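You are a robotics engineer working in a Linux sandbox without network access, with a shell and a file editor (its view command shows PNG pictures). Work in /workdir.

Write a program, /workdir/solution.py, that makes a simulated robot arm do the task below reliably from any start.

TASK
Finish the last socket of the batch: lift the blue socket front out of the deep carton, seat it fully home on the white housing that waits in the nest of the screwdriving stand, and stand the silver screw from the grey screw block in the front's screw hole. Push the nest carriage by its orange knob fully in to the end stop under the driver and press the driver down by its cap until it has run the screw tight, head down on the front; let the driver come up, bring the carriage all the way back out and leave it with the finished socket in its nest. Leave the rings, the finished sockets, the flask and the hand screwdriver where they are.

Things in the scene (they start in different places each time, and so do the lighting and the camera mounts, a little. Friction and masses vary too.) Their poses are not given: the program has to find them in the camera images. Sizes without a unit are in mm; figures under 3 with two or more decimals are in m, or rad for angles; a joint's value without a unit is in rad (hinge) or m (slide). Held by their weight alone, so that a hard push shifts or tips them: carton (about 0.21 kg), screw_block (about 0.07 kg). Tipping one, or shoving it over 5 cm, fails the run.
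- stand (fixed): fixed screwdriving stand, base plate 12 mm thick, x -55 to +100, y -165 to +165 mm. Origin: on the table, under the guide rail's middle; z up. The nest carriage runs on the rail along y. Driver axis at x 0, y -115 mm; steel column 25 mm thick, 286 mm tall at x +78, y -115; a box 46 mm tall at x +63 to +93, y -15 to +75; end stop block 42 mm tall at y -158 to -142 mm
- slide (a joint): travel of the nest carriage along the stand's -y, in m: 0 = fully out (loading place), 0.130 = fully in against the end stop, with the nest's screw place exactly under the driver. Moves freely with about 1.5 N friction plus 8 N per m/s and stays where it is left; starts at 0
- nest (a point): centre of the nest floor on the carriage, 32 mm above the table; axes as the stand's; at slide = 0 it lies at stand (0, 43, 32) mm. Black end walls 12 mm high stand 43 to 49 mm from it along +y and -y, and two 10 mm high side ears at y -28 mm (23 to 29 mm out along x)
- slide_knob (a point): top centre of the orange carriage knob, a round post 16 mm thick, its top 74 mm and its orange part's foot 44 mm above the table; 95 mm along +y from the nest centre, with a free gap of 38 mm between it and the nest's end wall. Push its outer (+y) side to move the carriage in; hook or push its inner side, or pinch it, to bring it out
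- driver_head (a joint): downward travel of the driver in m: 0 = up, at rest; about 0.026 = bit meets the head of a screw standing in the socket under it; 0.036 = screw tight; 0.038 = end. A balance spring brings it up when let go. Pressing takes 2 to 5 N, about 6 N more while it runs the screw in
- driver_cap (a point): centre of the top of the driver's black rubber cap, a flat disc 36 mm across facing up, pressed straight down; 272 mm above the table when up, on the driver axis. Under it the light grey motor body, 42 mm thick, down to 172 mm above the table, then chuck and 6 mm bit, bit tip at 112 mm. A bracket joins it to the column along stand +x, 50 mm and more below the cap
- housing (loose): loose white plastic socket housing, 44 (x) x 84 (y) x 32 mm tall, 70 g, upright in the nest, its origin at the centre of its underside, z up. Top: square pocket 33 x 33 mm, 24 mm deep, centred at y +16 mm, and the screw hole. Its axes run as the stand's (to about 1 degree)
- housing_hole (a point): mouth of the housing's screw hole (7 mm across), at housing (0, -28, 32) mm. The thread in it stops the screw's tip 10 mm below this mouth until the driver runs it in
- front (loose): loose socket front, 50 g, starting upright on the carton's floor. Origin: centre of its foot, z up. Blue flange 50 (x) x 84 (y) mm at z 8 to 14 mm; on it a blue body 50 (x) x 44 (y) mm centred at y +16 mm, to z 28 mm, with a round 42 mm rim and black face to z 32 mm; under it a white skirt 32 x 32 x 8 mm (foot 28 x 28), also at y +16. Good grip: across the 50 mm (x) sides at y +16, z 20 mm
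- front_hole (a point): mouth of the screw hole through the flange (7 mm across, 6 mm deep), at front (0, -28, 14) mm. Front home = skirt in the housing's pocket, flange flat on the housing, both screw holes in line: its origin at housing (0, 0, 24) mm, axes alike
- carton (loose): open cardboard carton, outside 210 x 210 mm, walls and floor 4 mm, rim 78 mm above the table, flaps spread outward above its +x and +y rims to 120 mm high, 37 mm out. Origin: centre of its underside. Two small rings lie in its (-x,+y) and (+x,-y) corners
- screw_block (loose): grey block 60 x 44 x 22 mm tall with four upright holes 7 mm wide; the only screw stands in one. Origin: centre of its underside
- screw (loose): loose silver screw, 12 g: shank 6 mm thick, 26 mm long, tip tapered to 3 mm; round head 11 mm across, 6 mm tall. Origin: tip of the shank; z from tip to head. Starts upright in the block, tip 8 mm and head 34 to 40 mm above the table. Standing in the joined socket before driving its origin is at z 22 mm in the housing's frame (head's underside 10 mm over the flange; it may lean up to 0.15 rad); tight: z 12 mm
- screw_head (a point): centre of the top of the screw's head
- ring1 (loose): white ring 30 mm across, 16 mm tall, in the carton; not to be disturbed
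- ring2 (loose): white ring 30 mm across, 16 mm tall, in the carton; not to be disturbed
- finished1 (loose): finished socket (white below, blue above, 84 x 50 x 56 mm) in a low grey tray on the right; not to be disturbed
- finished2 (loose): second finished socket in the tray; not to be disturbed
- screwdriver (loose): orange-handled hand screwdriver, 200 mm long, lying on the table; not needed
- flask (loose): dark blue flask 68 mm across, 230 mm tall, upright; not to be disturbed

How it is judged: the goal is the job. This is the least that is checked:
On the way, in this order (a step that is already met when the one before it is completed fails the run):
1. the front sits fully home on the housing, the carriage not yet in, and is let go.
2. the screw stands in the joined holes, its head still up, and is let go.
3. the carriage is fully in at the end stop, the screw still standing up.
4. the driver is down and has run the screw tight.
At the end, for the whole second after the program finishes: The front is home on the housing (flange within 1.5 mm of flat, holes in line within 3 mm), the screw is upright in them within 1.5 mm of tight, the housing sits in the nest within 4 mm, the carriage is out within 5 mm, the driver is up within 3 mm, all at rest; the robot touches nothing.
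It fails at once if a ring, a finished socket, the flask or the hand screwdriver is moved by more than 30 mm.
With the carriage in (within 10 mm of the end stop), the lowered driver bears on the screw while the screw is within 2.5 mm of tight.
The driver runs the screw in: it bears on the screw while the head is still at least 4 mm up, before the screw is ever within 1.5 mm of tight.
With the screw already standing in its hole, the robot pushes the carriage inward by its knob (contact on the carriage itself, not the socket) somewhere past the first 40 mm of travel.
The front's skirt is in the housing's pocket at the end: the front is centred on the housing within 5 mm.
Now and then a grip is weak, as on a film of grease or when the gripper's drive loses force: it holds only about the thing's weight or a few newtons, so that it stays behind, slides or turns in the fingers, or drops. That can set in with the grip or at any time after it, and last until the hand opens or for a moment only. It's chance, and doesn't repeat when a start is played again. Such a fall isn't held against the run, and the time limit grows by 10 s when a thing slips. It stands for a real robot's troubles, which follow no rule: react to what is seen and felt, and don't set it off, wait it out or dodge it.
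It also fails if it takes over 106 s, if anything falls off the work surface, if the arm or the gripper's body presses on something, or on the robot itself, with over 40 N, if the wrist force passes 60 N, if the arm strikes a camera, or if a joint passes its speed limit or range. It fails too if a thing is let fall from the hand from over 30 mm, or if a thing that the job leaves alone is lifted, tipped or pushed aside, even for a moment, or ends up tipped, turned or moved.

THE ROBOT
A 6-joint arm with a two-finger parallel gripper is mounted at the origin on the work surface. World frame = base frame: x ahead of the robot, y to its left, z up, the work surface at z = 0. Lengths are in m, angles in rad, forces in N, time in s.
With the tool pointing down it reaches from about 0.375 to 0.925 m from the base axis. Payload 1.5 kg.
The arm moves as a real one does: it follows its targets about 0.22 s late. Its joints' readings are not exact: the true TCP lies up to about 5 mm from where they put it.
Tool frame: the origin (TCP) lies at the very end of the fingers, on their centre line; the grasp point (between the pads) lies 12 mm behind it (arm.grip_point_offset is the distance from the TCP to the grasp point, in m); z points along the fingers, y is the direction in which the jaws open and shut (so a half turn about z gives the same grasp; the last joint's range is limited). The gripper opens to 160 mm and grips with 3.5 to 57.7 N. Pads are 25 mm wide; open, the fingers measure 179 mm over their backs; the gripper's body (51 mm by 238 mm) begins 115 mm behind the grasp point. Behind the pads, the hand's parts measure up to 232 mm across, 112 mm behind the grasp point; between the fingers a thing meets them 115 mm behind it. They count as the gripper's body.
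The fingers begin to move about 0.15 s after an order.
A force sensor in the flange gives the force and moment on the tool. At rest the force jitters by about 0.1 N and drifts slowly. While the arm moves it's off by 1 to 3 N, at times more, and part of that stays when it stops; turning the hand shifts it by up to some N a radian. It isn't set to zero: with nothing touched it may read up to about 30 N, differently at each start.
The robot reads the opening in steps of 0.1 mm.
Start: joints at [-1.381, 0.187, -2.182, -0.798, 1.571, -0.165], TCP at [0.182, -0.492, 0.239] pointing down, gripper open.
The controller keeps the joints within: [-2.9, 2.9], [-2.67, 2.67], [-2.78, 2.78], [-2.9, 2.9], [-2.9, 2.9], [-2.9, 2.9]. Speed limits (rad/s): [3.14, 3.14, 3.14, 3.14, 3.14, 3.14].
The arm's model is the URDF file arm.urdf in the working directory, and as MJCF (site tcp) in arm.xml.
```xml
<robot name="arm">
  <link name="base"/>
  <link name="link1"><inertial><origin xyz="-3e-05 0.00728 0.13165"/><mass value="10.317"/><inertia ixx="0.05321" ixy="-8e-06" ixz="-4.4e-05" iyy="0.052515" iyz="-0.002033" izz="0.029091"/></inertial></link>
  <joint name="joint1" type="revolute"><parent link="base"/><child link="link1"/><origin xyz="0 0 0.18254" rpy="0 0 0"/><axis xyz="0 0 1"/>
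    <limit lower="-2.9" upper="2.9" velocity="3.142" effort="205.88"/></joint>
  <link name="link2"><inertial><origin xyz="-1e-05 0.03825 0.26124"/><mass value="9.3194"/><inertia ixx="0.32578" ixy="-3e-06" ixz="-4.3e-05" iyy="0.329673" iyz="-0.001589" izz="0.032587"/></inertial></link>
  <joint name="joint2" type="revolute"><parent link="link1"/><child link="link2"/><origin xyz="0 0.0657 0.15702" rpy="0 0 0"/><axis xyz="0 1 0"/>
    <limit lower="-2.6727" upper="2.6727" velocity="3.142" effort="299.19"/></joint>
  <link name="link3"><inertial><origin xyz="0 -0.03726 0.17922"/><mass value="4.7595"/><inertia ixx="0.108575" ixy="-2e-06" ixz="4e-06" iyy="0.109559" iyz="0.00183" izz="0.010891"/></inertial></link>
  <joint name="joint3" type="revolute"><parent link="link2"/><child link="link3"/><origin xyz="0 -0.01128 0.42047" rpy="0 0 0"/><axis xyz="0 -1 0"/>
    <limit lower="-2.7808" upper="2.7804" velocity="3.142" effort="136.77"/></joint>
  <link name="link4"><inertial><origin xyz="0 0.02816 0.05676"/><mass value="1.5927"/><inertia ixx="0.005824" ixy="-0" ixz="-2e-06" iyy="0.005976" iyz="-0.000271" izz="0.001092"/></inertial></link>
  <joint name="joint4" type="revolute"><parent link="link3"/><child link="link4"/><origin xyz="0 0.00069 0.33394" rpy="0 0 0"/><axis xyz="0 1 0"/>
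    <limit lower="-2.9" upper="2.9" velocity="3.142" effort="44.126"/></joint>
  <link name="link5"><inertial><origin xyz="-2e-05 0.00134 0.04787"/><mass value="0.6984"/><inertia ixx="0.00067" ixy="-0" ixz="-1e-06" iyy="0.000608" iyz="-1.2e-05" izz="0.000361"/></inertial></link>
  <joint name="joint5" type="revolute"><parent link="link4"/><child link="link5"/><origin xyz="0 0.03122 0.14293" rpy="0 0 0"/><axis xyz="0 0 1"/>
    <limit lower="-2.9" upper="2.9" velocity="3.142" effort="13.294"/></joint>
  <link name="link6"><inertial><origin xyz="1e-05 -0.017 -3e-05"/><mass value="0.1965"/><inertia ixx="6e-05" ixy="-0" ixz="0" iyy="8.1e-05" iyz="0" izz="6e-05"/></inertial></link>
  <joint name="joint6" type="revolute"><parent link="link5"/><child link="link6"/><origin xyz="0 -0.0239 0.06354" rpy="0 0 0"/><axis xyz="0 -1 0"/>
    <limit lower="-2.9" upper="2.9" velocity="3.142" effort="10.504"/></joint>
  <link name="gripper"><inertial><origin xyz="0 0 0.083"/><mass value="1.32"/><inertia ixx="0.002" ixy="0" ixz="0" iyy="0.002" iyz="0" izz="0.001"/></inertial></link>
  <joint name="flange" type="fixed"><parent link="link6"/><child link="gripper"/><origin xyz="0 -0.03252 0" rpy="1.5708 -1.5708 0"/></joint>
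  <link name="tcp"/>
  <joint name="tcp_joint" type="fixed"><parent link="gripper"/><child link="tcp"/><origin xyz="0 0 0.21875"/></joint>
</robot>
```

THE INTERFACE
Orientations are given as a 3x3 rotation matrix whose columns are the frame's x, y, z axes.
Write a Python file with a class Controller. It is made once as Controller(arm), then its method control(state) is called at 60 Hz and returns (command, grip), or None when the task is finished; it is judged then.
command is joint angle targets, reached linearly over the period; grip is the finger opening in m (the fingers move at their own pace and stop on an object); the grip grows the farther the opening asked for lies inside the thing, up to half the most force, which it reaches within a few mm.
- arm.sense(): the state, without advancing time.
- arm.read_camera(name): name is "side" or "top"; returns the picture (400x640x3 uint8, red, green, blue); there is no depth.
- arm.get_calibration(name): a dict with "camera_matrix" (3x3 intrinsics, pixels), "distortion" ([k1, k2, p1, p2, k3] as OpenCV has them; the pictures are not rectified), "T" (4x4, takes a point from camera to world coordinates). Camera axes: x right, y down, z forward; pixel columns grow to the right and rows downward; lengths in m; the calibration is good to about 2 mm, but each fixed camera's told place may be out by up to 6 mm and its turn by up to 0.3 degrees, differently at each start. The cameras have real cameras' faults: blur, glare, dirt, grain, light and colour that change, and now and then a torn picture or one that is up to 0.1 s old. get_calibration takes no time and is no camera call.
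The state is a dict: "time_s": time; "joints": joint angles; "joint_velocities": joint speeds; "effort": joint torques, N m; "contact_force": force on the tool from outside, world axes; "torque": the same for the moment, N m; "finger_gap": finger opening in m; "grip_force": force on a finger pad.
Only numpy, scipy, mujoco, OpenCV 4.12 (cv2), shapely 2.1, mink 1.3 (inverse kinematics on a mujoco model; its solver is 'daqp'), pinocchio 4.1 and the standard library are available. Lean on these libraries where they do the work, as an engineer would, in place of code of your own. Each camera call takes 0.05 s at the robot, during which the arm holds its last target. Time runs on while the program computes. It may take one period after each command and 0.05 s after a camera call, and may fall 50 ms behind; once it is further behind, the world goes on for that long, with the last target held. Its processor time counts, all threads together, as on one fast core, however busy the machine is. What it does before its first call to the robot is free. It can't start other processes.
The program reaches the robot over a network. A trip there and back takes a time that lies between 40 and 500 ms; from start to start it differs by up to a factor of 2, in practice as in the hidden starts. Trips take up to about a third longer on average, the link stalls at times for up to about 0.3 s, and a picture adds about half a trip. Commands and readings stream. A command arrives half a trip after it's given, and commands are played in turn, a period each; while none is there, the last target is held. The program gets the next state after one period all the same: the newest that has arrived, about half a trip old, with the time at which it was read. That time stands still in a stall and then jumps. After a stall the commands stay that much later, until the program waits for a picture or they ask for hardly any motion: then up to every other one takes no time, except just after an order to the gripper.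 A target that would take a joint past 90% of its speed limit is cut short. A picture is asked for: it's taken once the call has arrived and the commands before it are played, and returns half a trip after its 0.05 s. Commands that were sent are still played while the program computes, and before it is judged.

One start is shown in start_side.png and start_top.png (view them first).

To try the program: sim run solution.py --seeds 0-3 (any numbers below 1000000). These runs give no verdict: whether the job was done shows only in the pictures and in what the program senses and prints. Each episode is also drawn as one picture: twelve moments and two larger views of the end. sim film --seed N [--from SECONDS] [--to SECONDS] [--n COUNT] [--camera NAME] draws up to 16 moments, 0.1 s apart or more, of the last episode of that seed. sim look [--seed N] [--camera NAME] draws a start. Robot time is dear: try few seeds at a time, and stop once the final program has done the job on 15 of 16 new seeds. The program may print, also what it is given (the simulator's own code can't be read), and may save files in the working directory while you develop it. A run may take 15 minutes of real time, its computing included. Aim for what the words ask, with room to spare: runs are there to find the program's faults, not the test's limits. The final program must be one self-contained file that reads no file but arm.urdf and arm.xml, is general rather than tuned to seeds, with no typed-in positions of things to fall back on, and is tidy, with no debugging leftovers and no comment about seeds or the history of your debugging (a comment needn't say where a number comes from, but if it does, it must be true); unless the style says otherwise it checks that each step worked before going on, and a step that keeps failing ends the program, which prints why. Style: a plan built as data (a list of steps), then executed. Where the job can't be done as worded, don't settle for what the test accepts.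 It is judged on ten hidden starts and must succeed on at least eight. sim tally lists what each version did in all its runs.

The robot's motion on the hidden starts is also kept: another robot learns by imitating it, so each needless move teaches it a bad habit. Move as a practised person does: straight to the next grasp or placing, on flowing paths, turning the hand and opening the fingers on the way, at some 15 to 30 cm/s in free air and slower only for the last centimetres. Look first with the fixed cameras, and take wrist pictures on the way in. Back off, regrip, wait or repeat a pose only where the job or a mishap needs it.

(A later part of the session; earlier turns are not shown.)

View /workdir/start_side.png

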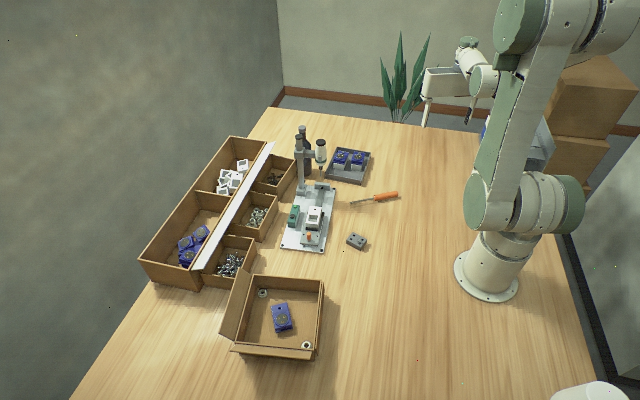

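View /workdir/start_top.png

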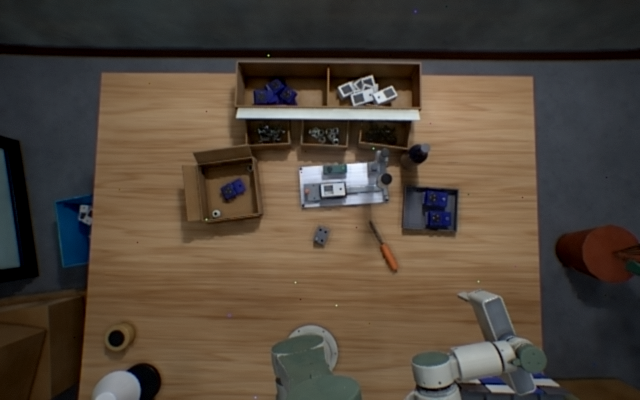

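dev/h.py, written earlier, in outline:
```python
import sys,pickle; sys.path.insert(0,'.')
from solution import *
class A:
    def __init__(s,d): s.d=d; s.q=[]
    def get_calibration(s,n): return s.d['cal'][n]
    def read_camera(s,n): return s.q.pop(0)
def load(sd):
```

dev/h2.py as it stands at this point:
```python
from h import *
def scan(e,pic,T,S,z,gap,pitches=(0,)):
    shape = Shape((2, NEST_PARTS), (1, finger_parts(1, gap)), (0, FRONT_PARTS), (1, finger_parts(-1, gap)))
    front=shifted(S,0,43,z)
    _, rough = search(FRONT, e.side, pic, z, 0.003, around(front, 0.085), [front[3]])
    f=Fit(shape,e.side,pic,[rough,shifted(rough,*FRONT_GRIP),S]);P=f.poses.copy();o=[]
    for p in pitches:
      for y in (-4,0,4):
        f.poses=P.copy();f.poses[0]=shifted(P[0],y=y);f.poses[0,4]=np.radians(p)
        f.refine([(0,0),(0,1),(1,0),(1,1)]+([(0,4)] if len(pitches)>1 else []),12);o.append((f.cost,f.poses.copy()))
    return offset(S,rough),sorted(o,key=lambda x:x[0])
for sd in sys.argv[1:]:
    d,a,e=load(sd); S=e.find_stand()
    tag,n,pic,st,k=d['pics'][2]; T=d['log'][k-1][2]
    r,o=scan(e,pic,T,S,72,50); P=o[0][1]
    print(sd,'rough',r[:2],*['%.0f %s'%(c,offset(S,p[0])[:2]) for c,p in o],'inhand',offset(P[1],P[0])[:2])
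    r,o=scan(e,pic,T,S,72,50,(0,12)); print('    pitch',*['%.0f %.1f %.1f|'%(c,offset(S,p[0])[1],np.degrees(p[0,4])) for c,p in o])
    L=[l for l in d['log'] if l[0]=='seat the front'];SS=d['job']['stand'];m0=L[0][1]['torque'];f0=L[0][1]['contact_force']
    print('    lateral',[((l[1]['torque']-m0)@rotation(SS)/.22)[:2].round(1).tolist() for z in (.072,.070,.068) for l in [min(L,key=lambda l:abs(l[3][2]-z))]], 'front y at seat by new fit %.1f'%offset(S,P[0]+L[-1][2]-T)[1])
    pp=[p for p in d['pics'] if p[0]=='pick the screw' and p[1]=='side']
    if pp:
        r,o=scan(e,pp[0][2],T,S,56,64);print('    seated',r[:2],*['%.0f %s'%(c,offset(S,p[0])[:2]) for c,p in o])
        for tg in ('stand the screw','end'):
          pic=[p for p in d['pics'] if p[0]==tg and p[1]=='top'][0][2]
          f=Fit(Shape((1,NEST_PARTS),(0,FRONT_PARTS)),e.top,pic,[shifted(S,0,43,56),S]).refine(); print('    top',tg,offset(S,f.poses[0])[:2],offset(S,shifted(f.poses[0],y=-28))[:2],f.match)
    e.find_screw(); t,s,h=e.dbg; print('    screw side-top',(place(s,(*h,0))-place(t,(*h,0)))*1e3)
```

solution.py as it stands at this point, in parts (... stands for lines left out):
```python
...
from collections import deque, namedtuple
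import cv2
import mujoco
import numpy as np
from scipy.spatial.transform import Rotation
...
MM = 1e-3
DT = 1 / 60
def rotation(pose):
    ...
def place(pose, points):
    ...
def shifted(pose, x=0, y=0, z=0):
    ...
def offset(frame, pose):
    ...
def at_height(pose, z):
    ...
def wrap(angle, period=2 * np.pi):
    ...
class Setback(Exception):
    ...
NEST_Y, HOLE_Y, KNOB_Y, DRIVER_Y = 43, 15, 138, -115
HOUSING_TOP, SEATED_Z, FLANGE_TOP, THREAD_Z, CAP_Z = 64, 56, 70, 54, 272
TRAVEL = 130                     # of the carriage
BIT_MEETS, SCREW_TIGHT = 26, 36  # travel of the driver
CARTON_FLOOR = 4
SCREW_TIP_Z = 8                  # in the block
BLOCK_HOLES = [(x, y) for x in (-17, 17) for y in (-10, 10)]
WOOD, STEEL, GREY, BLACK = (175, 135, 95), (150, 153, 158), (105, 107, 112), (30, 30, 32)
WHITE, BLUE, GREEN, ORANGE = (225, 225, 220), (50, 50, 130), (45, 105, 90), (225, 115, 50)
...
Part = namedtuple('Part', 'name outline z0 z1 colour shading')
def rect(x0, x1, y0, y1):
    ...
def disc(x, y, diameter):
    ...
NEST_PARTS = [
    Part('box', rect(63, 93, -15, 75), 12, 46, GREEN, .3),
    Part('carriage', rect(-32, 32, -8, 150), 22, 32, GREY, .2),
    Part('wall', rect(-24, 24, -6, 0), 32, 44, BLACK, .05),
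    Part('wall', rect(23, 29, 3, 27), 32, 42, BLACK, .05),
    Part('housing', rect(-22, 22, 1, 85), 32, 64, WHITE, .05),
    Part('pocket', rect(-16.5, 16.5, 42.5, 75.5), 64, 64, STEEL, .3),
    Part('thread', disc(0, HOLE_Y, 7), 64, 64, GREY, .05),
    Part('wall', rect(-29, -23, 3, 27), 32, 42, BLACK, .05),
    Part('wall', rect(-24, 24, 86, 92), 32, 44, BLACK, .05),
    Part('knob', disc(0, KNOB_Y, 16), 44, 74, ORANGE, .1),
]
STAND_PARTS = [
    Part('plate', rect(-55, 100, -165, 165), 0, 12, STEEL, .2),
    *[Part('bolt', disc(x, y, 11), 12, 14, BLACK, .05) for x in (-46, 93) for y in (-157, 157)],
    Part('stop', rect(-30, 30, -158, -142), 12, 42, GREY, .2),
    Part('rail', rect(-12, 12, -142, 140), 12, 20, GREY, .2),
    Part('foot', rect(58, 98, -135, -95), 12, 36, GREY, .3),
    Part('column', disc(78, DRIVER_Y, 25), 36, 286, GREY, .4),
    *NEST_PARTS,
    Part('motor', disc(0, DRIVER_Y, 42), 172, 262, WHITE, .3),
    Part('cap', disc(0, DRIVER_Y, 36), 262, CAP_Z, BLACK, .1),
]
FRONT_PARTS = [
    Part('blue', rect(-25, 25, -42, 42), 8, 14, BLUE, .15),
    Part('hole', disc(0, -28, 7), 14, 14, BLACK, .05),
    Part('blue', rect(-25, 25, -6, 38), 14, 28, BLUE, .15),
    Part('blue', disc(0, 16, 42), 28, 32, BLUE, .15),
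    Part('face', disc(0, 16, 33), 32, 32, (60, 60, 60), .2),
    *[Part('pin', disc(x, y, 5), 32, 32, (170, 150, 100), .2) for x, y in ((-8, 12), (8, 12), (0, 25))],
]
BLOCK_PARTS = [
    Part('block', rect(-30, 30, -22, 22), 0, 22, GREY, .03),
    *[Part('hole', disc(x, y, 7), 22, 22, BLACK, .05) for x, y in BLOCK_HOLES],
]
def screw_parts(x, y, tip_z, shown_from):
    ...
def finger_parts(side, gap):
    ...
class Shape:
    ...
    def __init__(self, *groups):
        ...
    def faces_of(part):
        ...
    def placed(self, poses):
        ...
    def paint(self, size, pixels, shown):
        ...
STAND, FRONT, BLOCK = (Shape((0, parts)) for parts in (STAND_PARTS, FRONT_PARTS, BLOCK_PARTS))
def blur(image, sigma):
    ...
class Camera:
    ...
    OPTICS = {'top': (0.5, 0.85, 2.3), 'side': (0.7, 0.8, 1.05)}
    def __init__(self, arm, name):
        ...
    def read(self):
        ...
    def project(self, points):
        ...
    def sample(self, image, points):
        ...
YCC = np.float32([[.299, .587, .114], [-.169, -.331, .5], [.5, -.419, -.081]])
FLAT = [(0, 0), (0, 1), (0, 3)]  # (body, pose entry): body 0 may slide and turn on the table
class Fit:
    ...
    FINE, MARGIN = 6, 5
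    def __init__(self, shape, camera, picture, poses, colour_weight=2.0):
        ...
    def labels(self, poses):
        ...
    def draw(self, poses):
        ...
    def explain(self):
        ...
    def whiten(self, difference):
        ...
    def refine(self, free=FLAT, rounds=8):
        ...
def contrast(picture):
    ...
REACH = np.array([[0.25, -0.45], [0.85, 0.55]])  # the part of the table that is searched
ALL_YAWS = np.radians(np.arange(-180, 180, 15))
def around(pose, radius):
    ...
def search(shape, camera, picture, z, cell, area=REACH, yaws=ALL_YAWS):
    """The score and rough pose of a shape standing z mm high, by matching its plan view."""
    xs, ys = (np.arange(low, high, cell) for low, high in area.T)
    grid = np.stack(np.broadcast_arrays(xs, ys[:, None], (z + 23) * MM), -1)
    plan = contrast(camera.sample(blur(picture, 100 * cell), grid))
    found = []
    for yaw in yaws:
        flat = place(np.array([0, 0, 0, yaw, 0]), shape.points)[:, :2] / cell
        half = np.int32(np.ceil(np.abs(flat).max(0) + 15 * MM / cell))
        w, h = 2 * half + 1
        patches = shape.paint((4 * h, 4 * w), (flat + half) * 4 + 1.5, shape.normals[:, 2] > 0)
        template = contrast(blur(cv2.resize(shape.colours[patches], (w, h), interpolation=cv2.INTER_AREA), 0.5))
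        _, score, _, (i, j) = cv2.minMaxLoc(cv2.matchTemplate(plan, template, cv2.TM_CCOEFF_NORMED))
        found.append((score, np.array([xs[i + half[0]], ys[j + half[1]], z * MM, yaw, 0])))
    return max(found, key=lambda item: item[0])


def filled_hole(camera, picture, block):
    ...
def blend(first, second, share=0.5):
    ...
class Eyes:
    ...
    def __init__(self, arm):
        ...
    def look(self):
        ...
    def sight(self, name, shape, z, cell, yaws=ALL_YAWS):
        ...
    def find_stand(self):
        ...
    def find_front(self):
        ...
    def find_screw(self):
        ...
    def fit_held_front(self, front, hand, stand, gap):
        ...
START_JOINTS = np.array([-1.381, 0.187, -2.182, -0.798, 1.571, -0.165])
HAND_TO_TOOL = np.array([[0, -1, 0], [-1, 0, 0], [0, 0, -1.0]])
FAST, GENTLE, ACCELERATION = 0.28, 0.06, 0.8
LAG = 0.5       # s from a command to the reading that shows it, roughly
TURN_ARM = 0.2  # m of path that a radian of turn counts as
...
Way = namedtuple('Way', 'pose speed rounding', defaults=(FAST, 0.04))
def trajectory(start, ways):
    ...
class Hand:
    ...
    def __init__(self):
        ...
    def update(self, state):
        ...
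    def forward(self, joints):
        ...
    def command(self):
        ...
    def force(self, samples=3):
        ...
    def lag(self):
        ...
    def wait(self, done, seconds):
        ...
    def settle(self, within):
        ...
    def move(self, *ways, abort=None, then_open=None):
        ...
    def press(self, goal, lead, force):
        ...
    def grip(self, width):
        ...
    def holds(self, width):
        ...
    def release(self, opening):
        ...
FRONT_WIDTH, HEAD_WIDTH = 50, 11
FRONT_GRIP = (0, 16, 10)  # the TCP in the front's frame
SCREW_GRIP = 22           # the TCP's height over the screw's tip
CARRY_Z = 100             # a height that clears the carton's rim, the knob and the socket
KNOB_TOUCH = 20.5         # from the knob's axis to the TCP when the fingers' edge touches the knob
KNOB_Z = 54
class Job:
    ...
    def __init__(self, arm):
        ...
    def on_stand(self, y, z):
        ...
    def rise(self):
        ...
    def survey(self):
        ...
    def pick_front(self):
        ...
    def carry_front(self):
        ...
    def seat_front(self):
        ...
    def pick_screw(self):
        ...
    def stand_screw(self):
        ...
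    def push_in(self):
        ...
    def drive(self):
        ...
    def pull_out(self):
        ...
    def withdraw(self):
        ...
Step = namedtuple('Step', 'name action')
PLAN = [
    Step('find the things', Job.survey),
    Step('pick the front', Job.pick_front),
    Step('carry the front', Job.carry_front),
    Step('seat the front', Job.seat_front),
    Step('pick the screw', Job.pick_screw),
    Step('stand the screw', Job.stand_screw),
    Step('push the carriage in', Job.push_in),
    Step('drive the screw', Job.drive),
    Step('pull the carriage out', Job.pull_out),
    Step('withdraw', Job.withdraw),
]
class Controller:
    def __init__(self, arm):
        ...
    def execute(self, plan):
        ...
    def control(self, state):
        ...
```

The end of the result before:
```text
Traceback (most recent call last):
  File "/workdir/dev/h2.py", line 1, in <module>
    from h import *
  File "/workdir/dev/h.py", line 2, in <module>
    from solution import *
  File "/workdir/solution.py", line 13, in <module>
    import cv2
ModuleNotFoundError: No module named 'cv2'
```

```bash
cd /workdir; python dev/h2.py 2 3 4 5 6 7 8 9 10
```

```text
Traceback (most recent call last):
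  File "/workdir/dev/h2.py", line 15, in <module>
    r,o=scan(e,pic,T,S,72,50); P=o[0][1]
        ~~~~^^^^^^^^^^^^^^^^^
  File "/workdir/dev/h2.py", line 5, in scan
    _, rough = search(FRONT, e.side, pic, z, 0.003, around(front, 0.085), [front[3]])
               ~~~~~~^^^^^^^^^^^^^^^^^^^^^^^^^^^^^^^^^^^^^^^^^^^^^^^^^^^^^^^^^^^^^^^^
  File "/workdir/solution.py", line 319, in search
    plan = contrast(camera.sample(blur(picture, 100 * cell), grid))
  File "/workdir/solution.py", line 304, in contrast
    return cv2.transform(np.log(picture + 20), np.array([[.1, .1, .1], [1, 0, -1], [-.8, 1.6, -.8]]))
           ~~~~~~~~~~~~~^^^^^^^^^^^^^^^^^^^^^^^^^^^^^^^^^^^^^^^^^^^^^^^^^^^^^^^^^^^^^^^^^^^^^^^^^^^^^
cv2.error: OpenCV(4.12.0) /io/opencv/modules/core/src/matmul.dispatch.cpp:520: error: (-215:Assertion failed) func != 0 in function 'transform'
```

```bash
cd /workdir; sed -i 's/^    shape = Shape((2/    pic=np.float32(pic);shape = Shape((2/; s/e.top,pic,/e.top,np.float32(pic),/' dev/h2.py; python dev/h2.py 2 3 4 5 6 7 8 9 10
```

```text
2 rough [ 9.9 52.3] 113 [ 7.5 43.5] 113 [ 7.5 43.5] 114 [ 7.5 43.5] inhand [ -0.2 -18. ]
    pitch 113 43.5 0.3| 113 43.6 0.3| 114 43.5 0.3| 114 43.6 0.3| 114 43.6 0.3| 115 43.6 0.4|
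    lateral [[-0.2, -0.1], [-0.9, -0.4], [-1.1, -0.4]] front y at seat by new fit 42.1
    seated [ 4.3 48.6] 107 [ 1.4 41.5] 107 [ 1.4 41.5] 373 [ 1.8 50.1]
    top stand the screw [-0.8 46.4] [-0.8 18.4] 0.83561105
    top end [-0.8 43.8] [-1.1 15.8] 0.7934899
    screw side-top [ 1.8 -1.7  0. ]
3 rough [ 2.2 50.9] 84 [ 1.4 41.1] 85 [ 1.4 41.1] 299 [ 0.9 47.8] inhand [  0.8 -14.3]
    pitch 84 41.3 0.3| 84 41.3 0.3| 84 41.3 0.4| 84 41.3 0.4| 84 41.3 0.3| 348 44.8 -11.8|
    lateral [[-0.4, 0.1], [-1.8, -0.7], [-2.7, -0.9]] front y at seat by new fit 43.3
    seated [ 2.2 50.9] 100 [ 0.2 42. ] 310 [-0.2 49.8] 344 [ 0.7 51.4]
    top stand the screw [-1.4 46.5] [-1.6 18.5] 0.7681669
    top end [-1.3 43.2] [-1.  15.2] 0.7538769
    screw side-top [ 0.4 -1.5  0. ]
4 rough [ 0.6 54.2] 205 [-3.2 43.9] 206 [-3.1 43.8] 208 [-3.2 44.8] inhand [ -0.9 -15.1]
    pitch 196 44.8 2.4| 197 44.9 2.4| 197 44.9 2.4| 197 44.7 2.2| 197 44.9 2.5| 202 45.0 2.0|
    lateral [[-0.0, -0.4], [-0.2, -0.3], [-0.2, -0.0]] front y at seat by new fit 42.2
    seated [ 4.3 48.6] 225 [ 0.9 42.6] 227 [ 0.9 42.6] 318 [ 0.8 49.3]
    top stand the screw [ 0.8 43.9] [ 0.9 15.9] 0.7287583
    top end [ 0.7 43.8] [ 0.4 15.8] 0.7769345
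    screw side-top [ 0.9 -4.6  0. ]
5 rough [ 1.5 51.1] 94 [-0.1 42.4] 94 [-0.2 42.4] 177 [-0.5 44.4] inhand [ -0.  -15.2]
    pitch 92 42.8 0.6| 92 42.7 0.5| 93 42.7 0.5| 93 42.6 0.4| 93 42.6 0.4| 236 43.8 -1.3|
    lateral [[-0.0, 0.0], [-0.1, -0.2], [-0.1, -0.2]] front y at seat by new fit 42.6
    seated [ 1.5 51.1] 101 [-0.1 42.4] 276 [ 0.1 44.7] 418 [ 2.1 52.9]
    top stand the screw [ 0.7 44.4] [ 2.5 16.5] 0.796874
    top end [ 0.2 44.2] [ 1.  16.2] 0.8270904
    screw side-top [ 0.3 -1.3  0. ]
6 rough [ 0.2 57. ] 139 [-1.1 47.7] 139 [-1.2 48.3] 140 [-1.  47.3] inhand [-1.7 -3.9]
    pitch 112 48.6 4.3| 113 48.6 4.3| 113 48.6 4.3| 113 48.6 4.2| 172 50.8 -0.5| 205 52.0 -3.3|
    lateral [[-0.3, 3.0], [0.4, 10.1], [0.4, 10.1]] front y at seat by new fit 41.3
    screw side-top [1.8 1.1 0. ]
7 rough [ 4.3 51.4] 136 [ 1.2 41.4] 136 [ 1.3 41.4] 136 [ 1.3 41.4] inhand [  0.8 -17.3]
    pitch 131 42.0 1.2| 132 42.0 1.2| 132 42.1 1.3| 132 42.0 1.2| 132 42.0 1.2| 132 42.2 1.3|
    lateral [[-0.4, -0.3], [-1.6, -1.2], [-2.0, -1.2]] front y at seat by new fit 43.4
    seated [ 1.3 51.1] 119 [ 0.6 42.9] 122 [ 0.6 42.8] 338 [ 1.7 52. ]
    top stand the screw [-0.7 44.5] [ 0.  16.5] 0.69051147
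    top end [-0.5 43. ] [ 0.3 15. ] 0.66226894
    screw side-top [ 0.3 -1.6  0. ]
8 rough [-0.6 48.1] 92 [-1.4 42.2] 92 [-1.4 42.1] 92 [-1.4 42.2] inhand [-0.5 -7.4]
    pitch 92 42.1 0.0| 92 42.2 0.0| 92 42.2 0.0| 92 42.2 0.0| 92 42.2 0.0| 93 42.2 0.0|
    lateral [[0.0, -0.1], [-0.1, -0.2], [-0.0, -0.2]] front y at seat by new fit 42.4
    seated [-0.6 48.1] 71 [ 0.5 41.9] 72 [ 0.5 41.9] 188 [ 1.3 50. ]
    top stand the screw [ 0.  41.9] [-0.2 13.9] 0.8474418
    top end [ 0.3 41.9] [-0.  13.9] 0.8161259
    screw side-top [ 0. -2.  0.]
9 rough [ 5.9 53.5] 61 [ 3.5 45. ] 61 [ 3.5 44.9] 61 [ 3.5 45. ] inhand [ -0.6 -16.5]
    pitch 59 45.5 1.2| 59 45.4 1.1| 59 45.5 1.2| 59 45.5 1.2| 61 45.5 1.4| 69 45.6 0.5|
    lateral [[0.0, -0.0], [-0.0, -0.2], [-0.0, -0.1]] front y at seat by new fit 42.6
    seated [-0.3 51.1] 64 [ 0.8 41.7] 313 [ 0.9 50.4] 345 [ 1.3 52.7]
    top stand the screw [-0.  42.5] [-0.1 14.5] 0.7555425
    top end [ 5.1 37.7] [5.7 9.7] 0.28860438
    screw side-top [ 0.9 -4.4  0. ]
10 rough [ 1.1 51.2] 77 [-1.1 42. ] 77 [-1.2 42.4] 78 [-1.2 42. ] inhand [ -0.4 -17.6]
    pitch 74 43.2 1.8| 75 43.0 1.7| 75 43.0 1.8| 75 43.0 1.8| 75 43.1 1.8| 76 43.0 1.8|
    lateral [[1.1, 5.5], [1.1, 5.5], [1.1, 5.5]] front y at seat by new fit 43.3
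    screw side-top [ 1.4 -4.5  0. ]
```

```bash
cd /workdir; cat > dev/h3.py <<'E'
from h import *
def loadg(i):
    d=pickle.load(open(f'data/g{i}.pkl','rb')); a=A(d); e=Eyes(a); a.q=[d['top'][0],d['side'][0]]; e.look(); return e
if __name__=='__main__':
  rows=[]
  for i in (3,4,9,10):
    e=loadg(i); t,s=e.sight('stand',STAND,0,.01); row=[]
    for c,p in ((e.top,t),(e.side,s)):
        f=Fit(STAND,c,e.pictures[c],p).refine(rounds=20); print(i,c.name,offset(p,f.poses[0]))
        for v in (f.seen,f.draw(f.poses))+((f.residual*2+[f.seen[:,0].mean(),0,0],) if c is e.side else ()):
            v=v.reshape(f.size[1],f.size[0],3)/[1,2,2]; v=v/f.seen[:,0].mean()*110
            im=np.clip(v@np.linalg.inv(YCC).T,0,255).astype(np.uint8)[...,::-1]
            im=np.rot90(im) if c is e.top else im[-85:]
            row.append(cv2.resize(im,(370,470),interpolation=cv2.INTER_NEAREST))
    rows.append(np.hstack(row))
  cv2.imwrite('/tmp/a.png',np.vstack(rows))
E
python dev/h3.py
```

View /tmp/a.png

```text
3 top [-0.1  0.   0. ]
3 side [-0.  -0.2  0. ]
4 top [-0.1  0.1  0. ]
4 side [0.1 0.  0. ]
9 top [-0.1  0.   0. ]
9 side [-0.1 -0.1  0. ]
10 top [-0.   0.1  0. ]
10 side [-0.1 -0.   0. ]
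```

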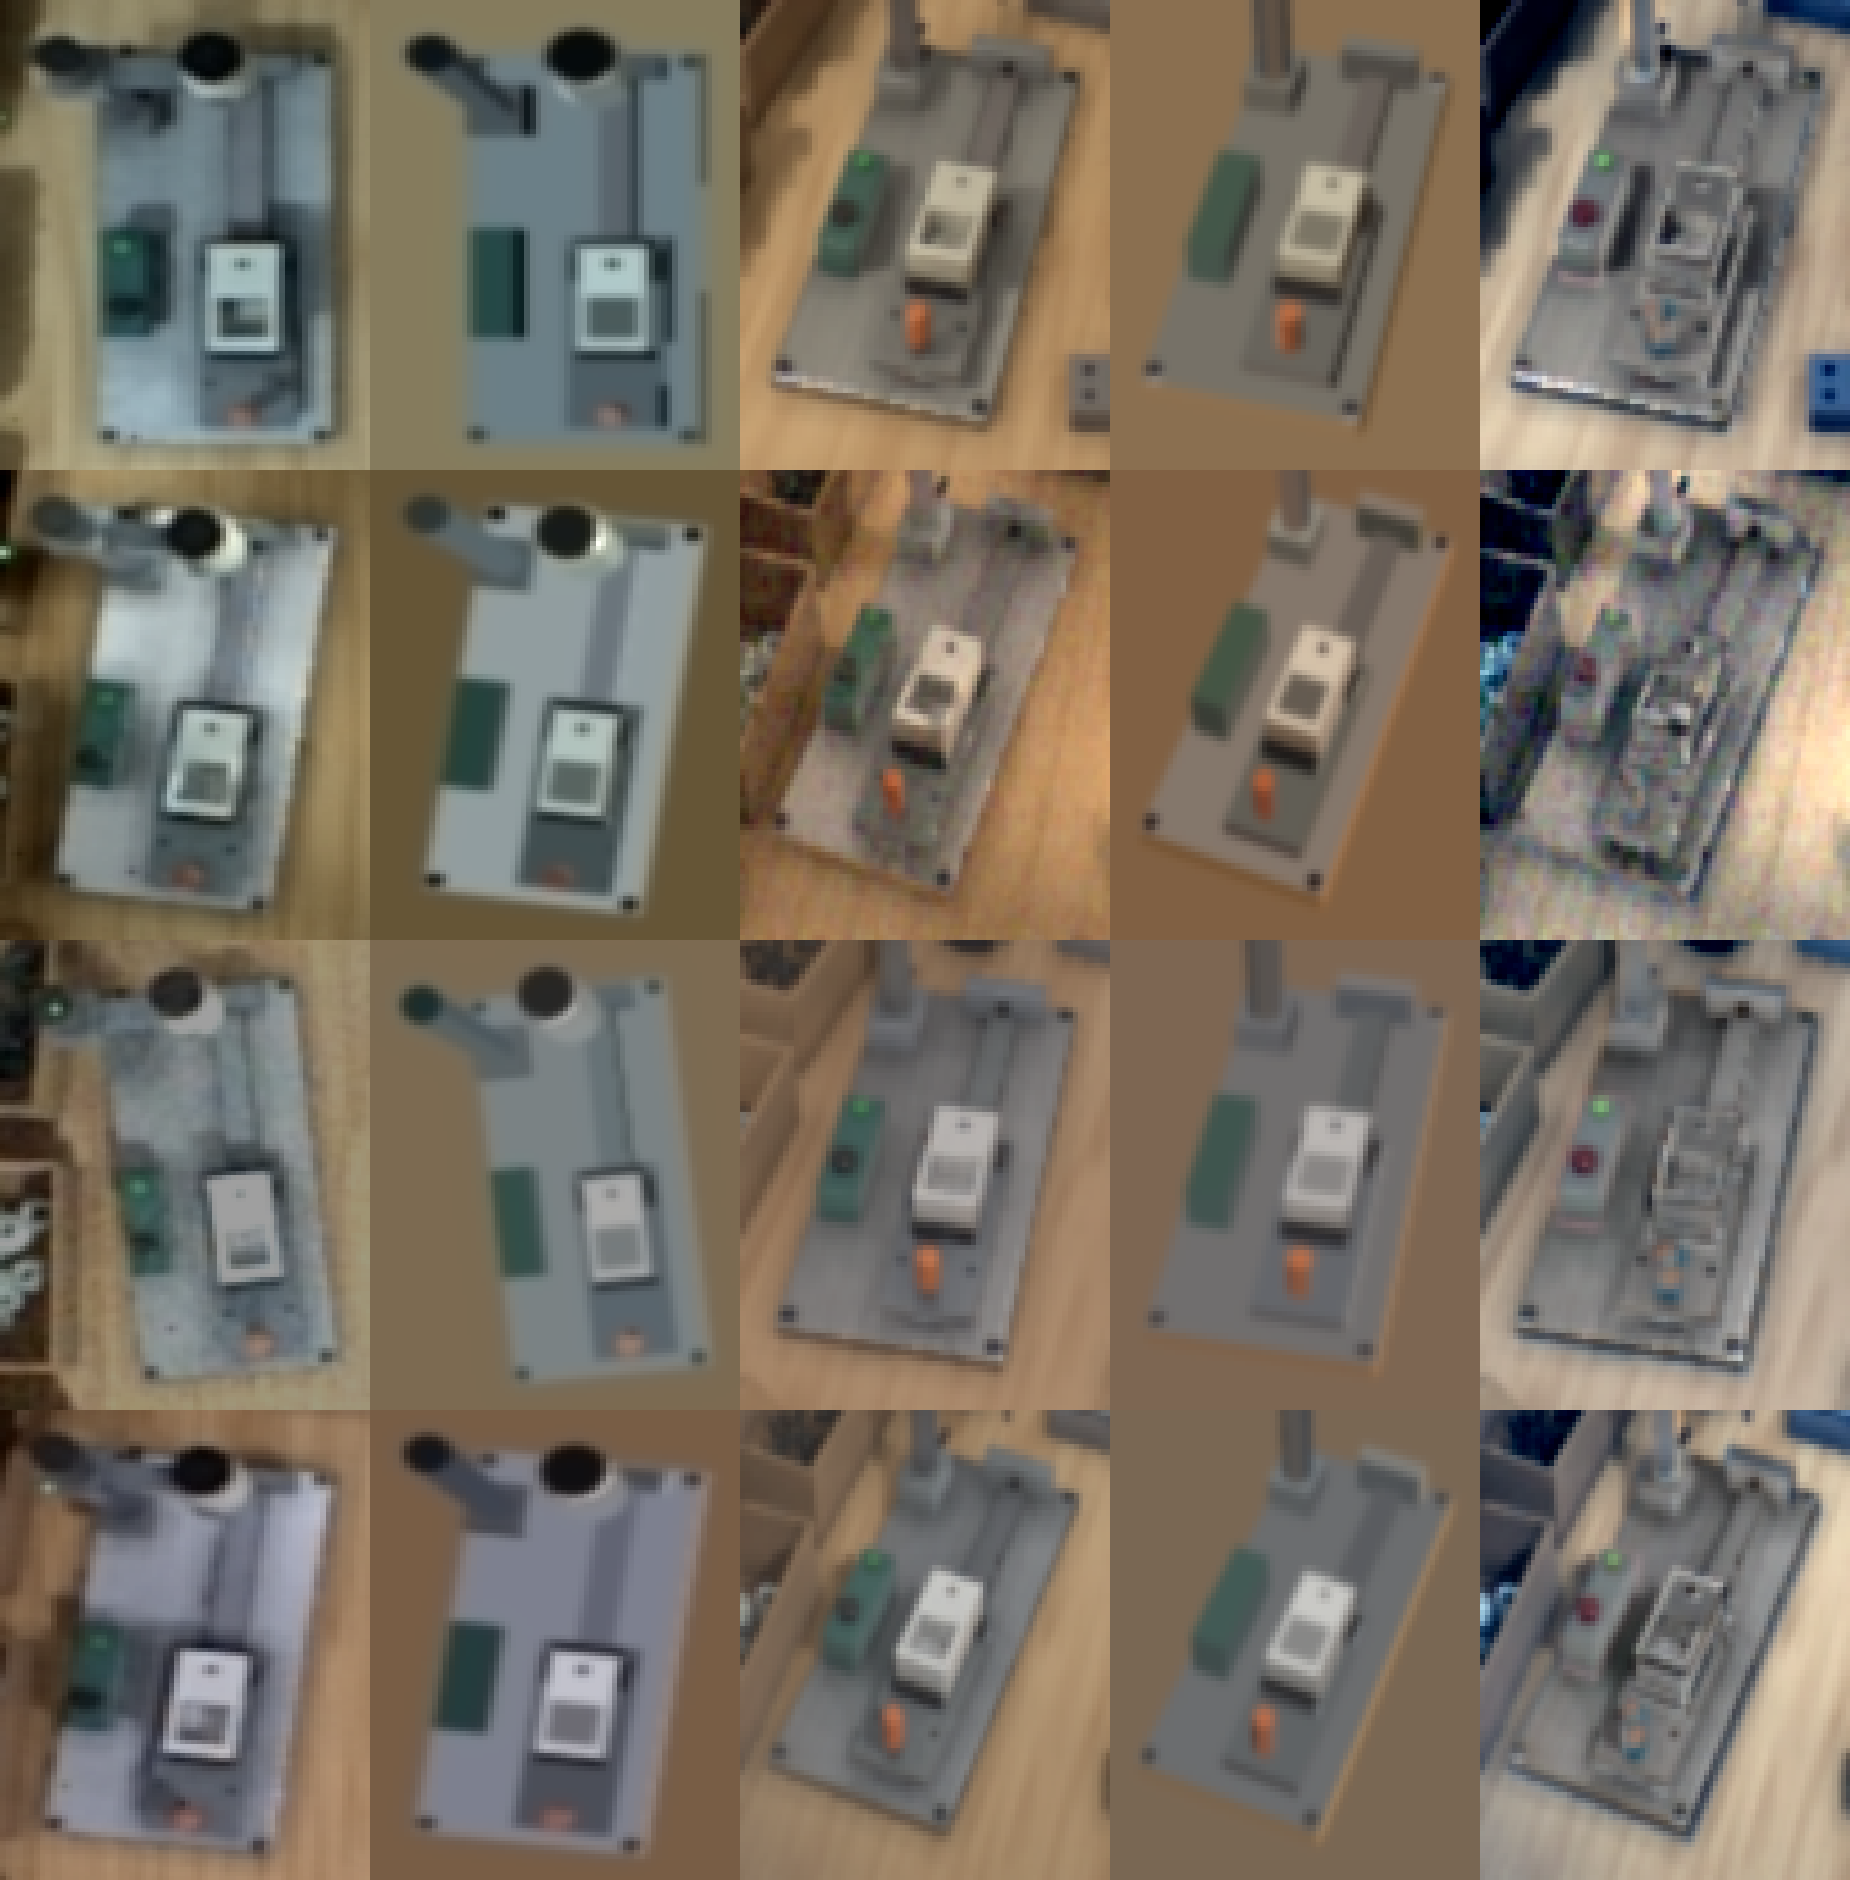

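```bash
cd /workdir; sed -i 's/(z + 23) \* MM/(z + 19) * MM/' solution.py; cat > dev/h4.py <<'E'
from h3 import *
import solution
np.set_printoptions(precision=2)
N=NEST_PARTS
V={'stand':None,
 'housing':Shape((1,N[:4]),(0,N[4:7]),(1,N[7:])),
 'nest':Shape((1,N[:2]),(0,N[2:9]),(1,N[9:])),
 'carr':Shape((1,N[:1]),(0,N[1:]))}
R={k:[] for k in V}; X=[]
for i in range(20):
    e=loadg(i); C=(e.top,e.side); S=e.sight('stand',STAND,0,.01); F=e.sight('front',FRONT,4,.007); e.find_screw(); t,s,h=e.dbg; B=[place(p,(*h,0)) for p in (t,s)]
    for k,sh in V.items():
        H=[place(S[j] if sh is None else Fit(sh,C[j],e.pictures[C[j]],[S[j],S[j]]).refine([(0,0),(0,1)]).poses[0],(0,43,0)) for j in (0,1)]
        dH=H[0]-H[1]
        R[k].append(np.r_[(B[0]-B[1]-dH)[:2],(F[0][:3]-F[1][:3]-dH)[:2],*[(H[j]-place(S[j],(0,43,0)))[:2] for j in (0,1)]]*1e3)
    print(i,*[R[k][-1][[1,3,5,7]].round(1) for k in V], np.degrees(S[0][3]-S[1][3]).round(2))
for k in V: print(k,np.mean(R[k],0),np.std(R[k],0))
E
python dev/h4.py
```

```text
0 [-1.1  2.8  0.   0. ] [-1.6  2.3  0.1 -0.5] [ 0.1  4.  -0.1  1.1] [-0.9  3.  -0.   0.2] 0.4
1 [2.4 2.9 0.  0. ] [ 0.9  1.5  0.2 -1.3] [2.2 2.8 0.2 0.1] [ 1.9  2.5  0.3 -0.2] -0.2
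2 [1.6 4.1 0.  0. ] [-0.7  1.9 -0.3 -2.6] [-0.5  2.  -0.1 -2.2] [-0.8  1.8 -0.  -2.4] -0.27
3 [1.1 0.4 0.  0. ] [-0.4 -1.1 -0.4 -1.8] [-0.3 -1.1 -0.1 -1.6] [ 0.2 -0.6 -0.2 -1.1] -0.64
4 [4.7 2.4 0.  0. ] [ 4.1  1.9 -0.1 -0.7] [ 4.2  1.9  0.1 -0.5] [ 4.5  2.2 -0.  -0.3] -0.5
5 [0.7 0.9 0.  0. ] [-0.6 -0.4 -0.1 -1.4] [1.1 1.3 0.1 0.5] [-0.   0.1 -0.1 -0.8] -0.21
6 [-1.  -0.3  0.   0. ] [-0.9 -0.3 -0.2 -0.2] [-1.  -0.4  0.  -0.1] [-1.3 -0.6 -0.1 -0.4] 0.35
7 [1.7 1.  0.  0. ] [ 0.6 -0.1 -0.1 -1.3] [ 1.9  1.2 -0.   0.2] [ 2.   1.3 -0.2  0. ] 0.05
8 [ 2.  -0.2  0.   0. ] [ 2.  -0.1 -0.6 -0.6] [ 1.8 -0.4 -0.4 -0.7] [ 1.9 -0.3 -0.3 -0.3] -0.42
9 [4.3 4.9 0.  0. ] [ 4.1  4.7 -0.  -0.2] [ 4.   4.6  0.3 -0. ] [ 3.5  4.1 -0.  -0.8] -0.52
10 [4.5 4.4 0.  0. ] [ 2.2  2.1 -0.4 -2.7] [ 3.3  3.3 -0.3 -1.4] [ 3.3  3.3 -0.4 -1.6] 0.06
11 [3.2 0.8 0.  0. ] [ 3.4  1.  -1.4 -1.2] [ 2.6  0.2 -0.4 -1. ] [ 2.3 -0.1 -0.4 -1.2] -1.02
12 [2.6 0.3 0.  0. ] [ 1.9 -0.3  0.3 -0.4] [ 1.5 -0.7  0.3 -0.8] [2.4 0.1 0.4 0.2] -0.6
13 [3.  1.5 0.  0. ] [ 2.4  1.  -0.5 -1. ] [ 3.4  2.  -0.5 -0. ] [ 3.2  1.8 -0.8 -0.6] 0.15
14 [0.7 1.3 0.  0. ] [ 0.1  0.8  0.1 -0.4] [-0.3  0.3  0.2 -0.8] [ 0.2  0.8  0.2 -0.3] -0.2
15 [0.6 1.9 0.  0. ] [ 0.6  2.  -0.2 -0.2] [ 0.1  1.5  0.2 -0.3] [ 0.4  1.8  0.1 -0.1] 0.3
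16 [ 0.7 -0.2  0.   0. ] [ 0.7 -0.2 -0.5 -0.5] [ 0.3 -0.7 -0.1 -0.5] [ 0.5 -0.5  0.1 -0.2] -0.37
17 [ 0.6 -1.2  0.   0. ] [-0.6 -2.4 -0.2 -1.3] [ 0.9 -0.9 -0.   0.2] [ 0.3 -1.5 -0.1 -0.3] 0.58
18 [2.4 2.9 0.  0. ] [ 0.8  1.3  0.2 -1.4] [ 0.7  1.2  0.1 -1.5] [ 0.5  1.  -0.1 -1.9] 0.98
19 [ 2.8 -1.3  0.   0. ] [ 3.2 -0.9 -0.3  0.1] [ 2.7 -1.4  0.2  0. ] [ 3.1 -1.   0.3  0.6] -0.14
stand [-0.89  1.87 -0.2   1.47  0.    0.    0.    0.  ] [0.85 1.59 1.24 1.76 0.   0.   0.   0.  ]
housing [-0.28  1.13  0.4   0.73  0.37 -0.23  0.98 -0.97] [1.22 1.69 1.57 1.53 0.81 0.36 0.7  0.75]
nest [-0.2   1.43  0.49  1.03  0.14 -0.02  0.83 -0.46] [1.1  1.53 1.39 1.7  0.81 0.22 0.74 0.78]
carr [-0.    1.36  0.69  0.97 -0.03 -0.07  0.86 -0.57] [0.85 1.62 1.31 1.52 0.57 0.27 0.53 0.73]
```

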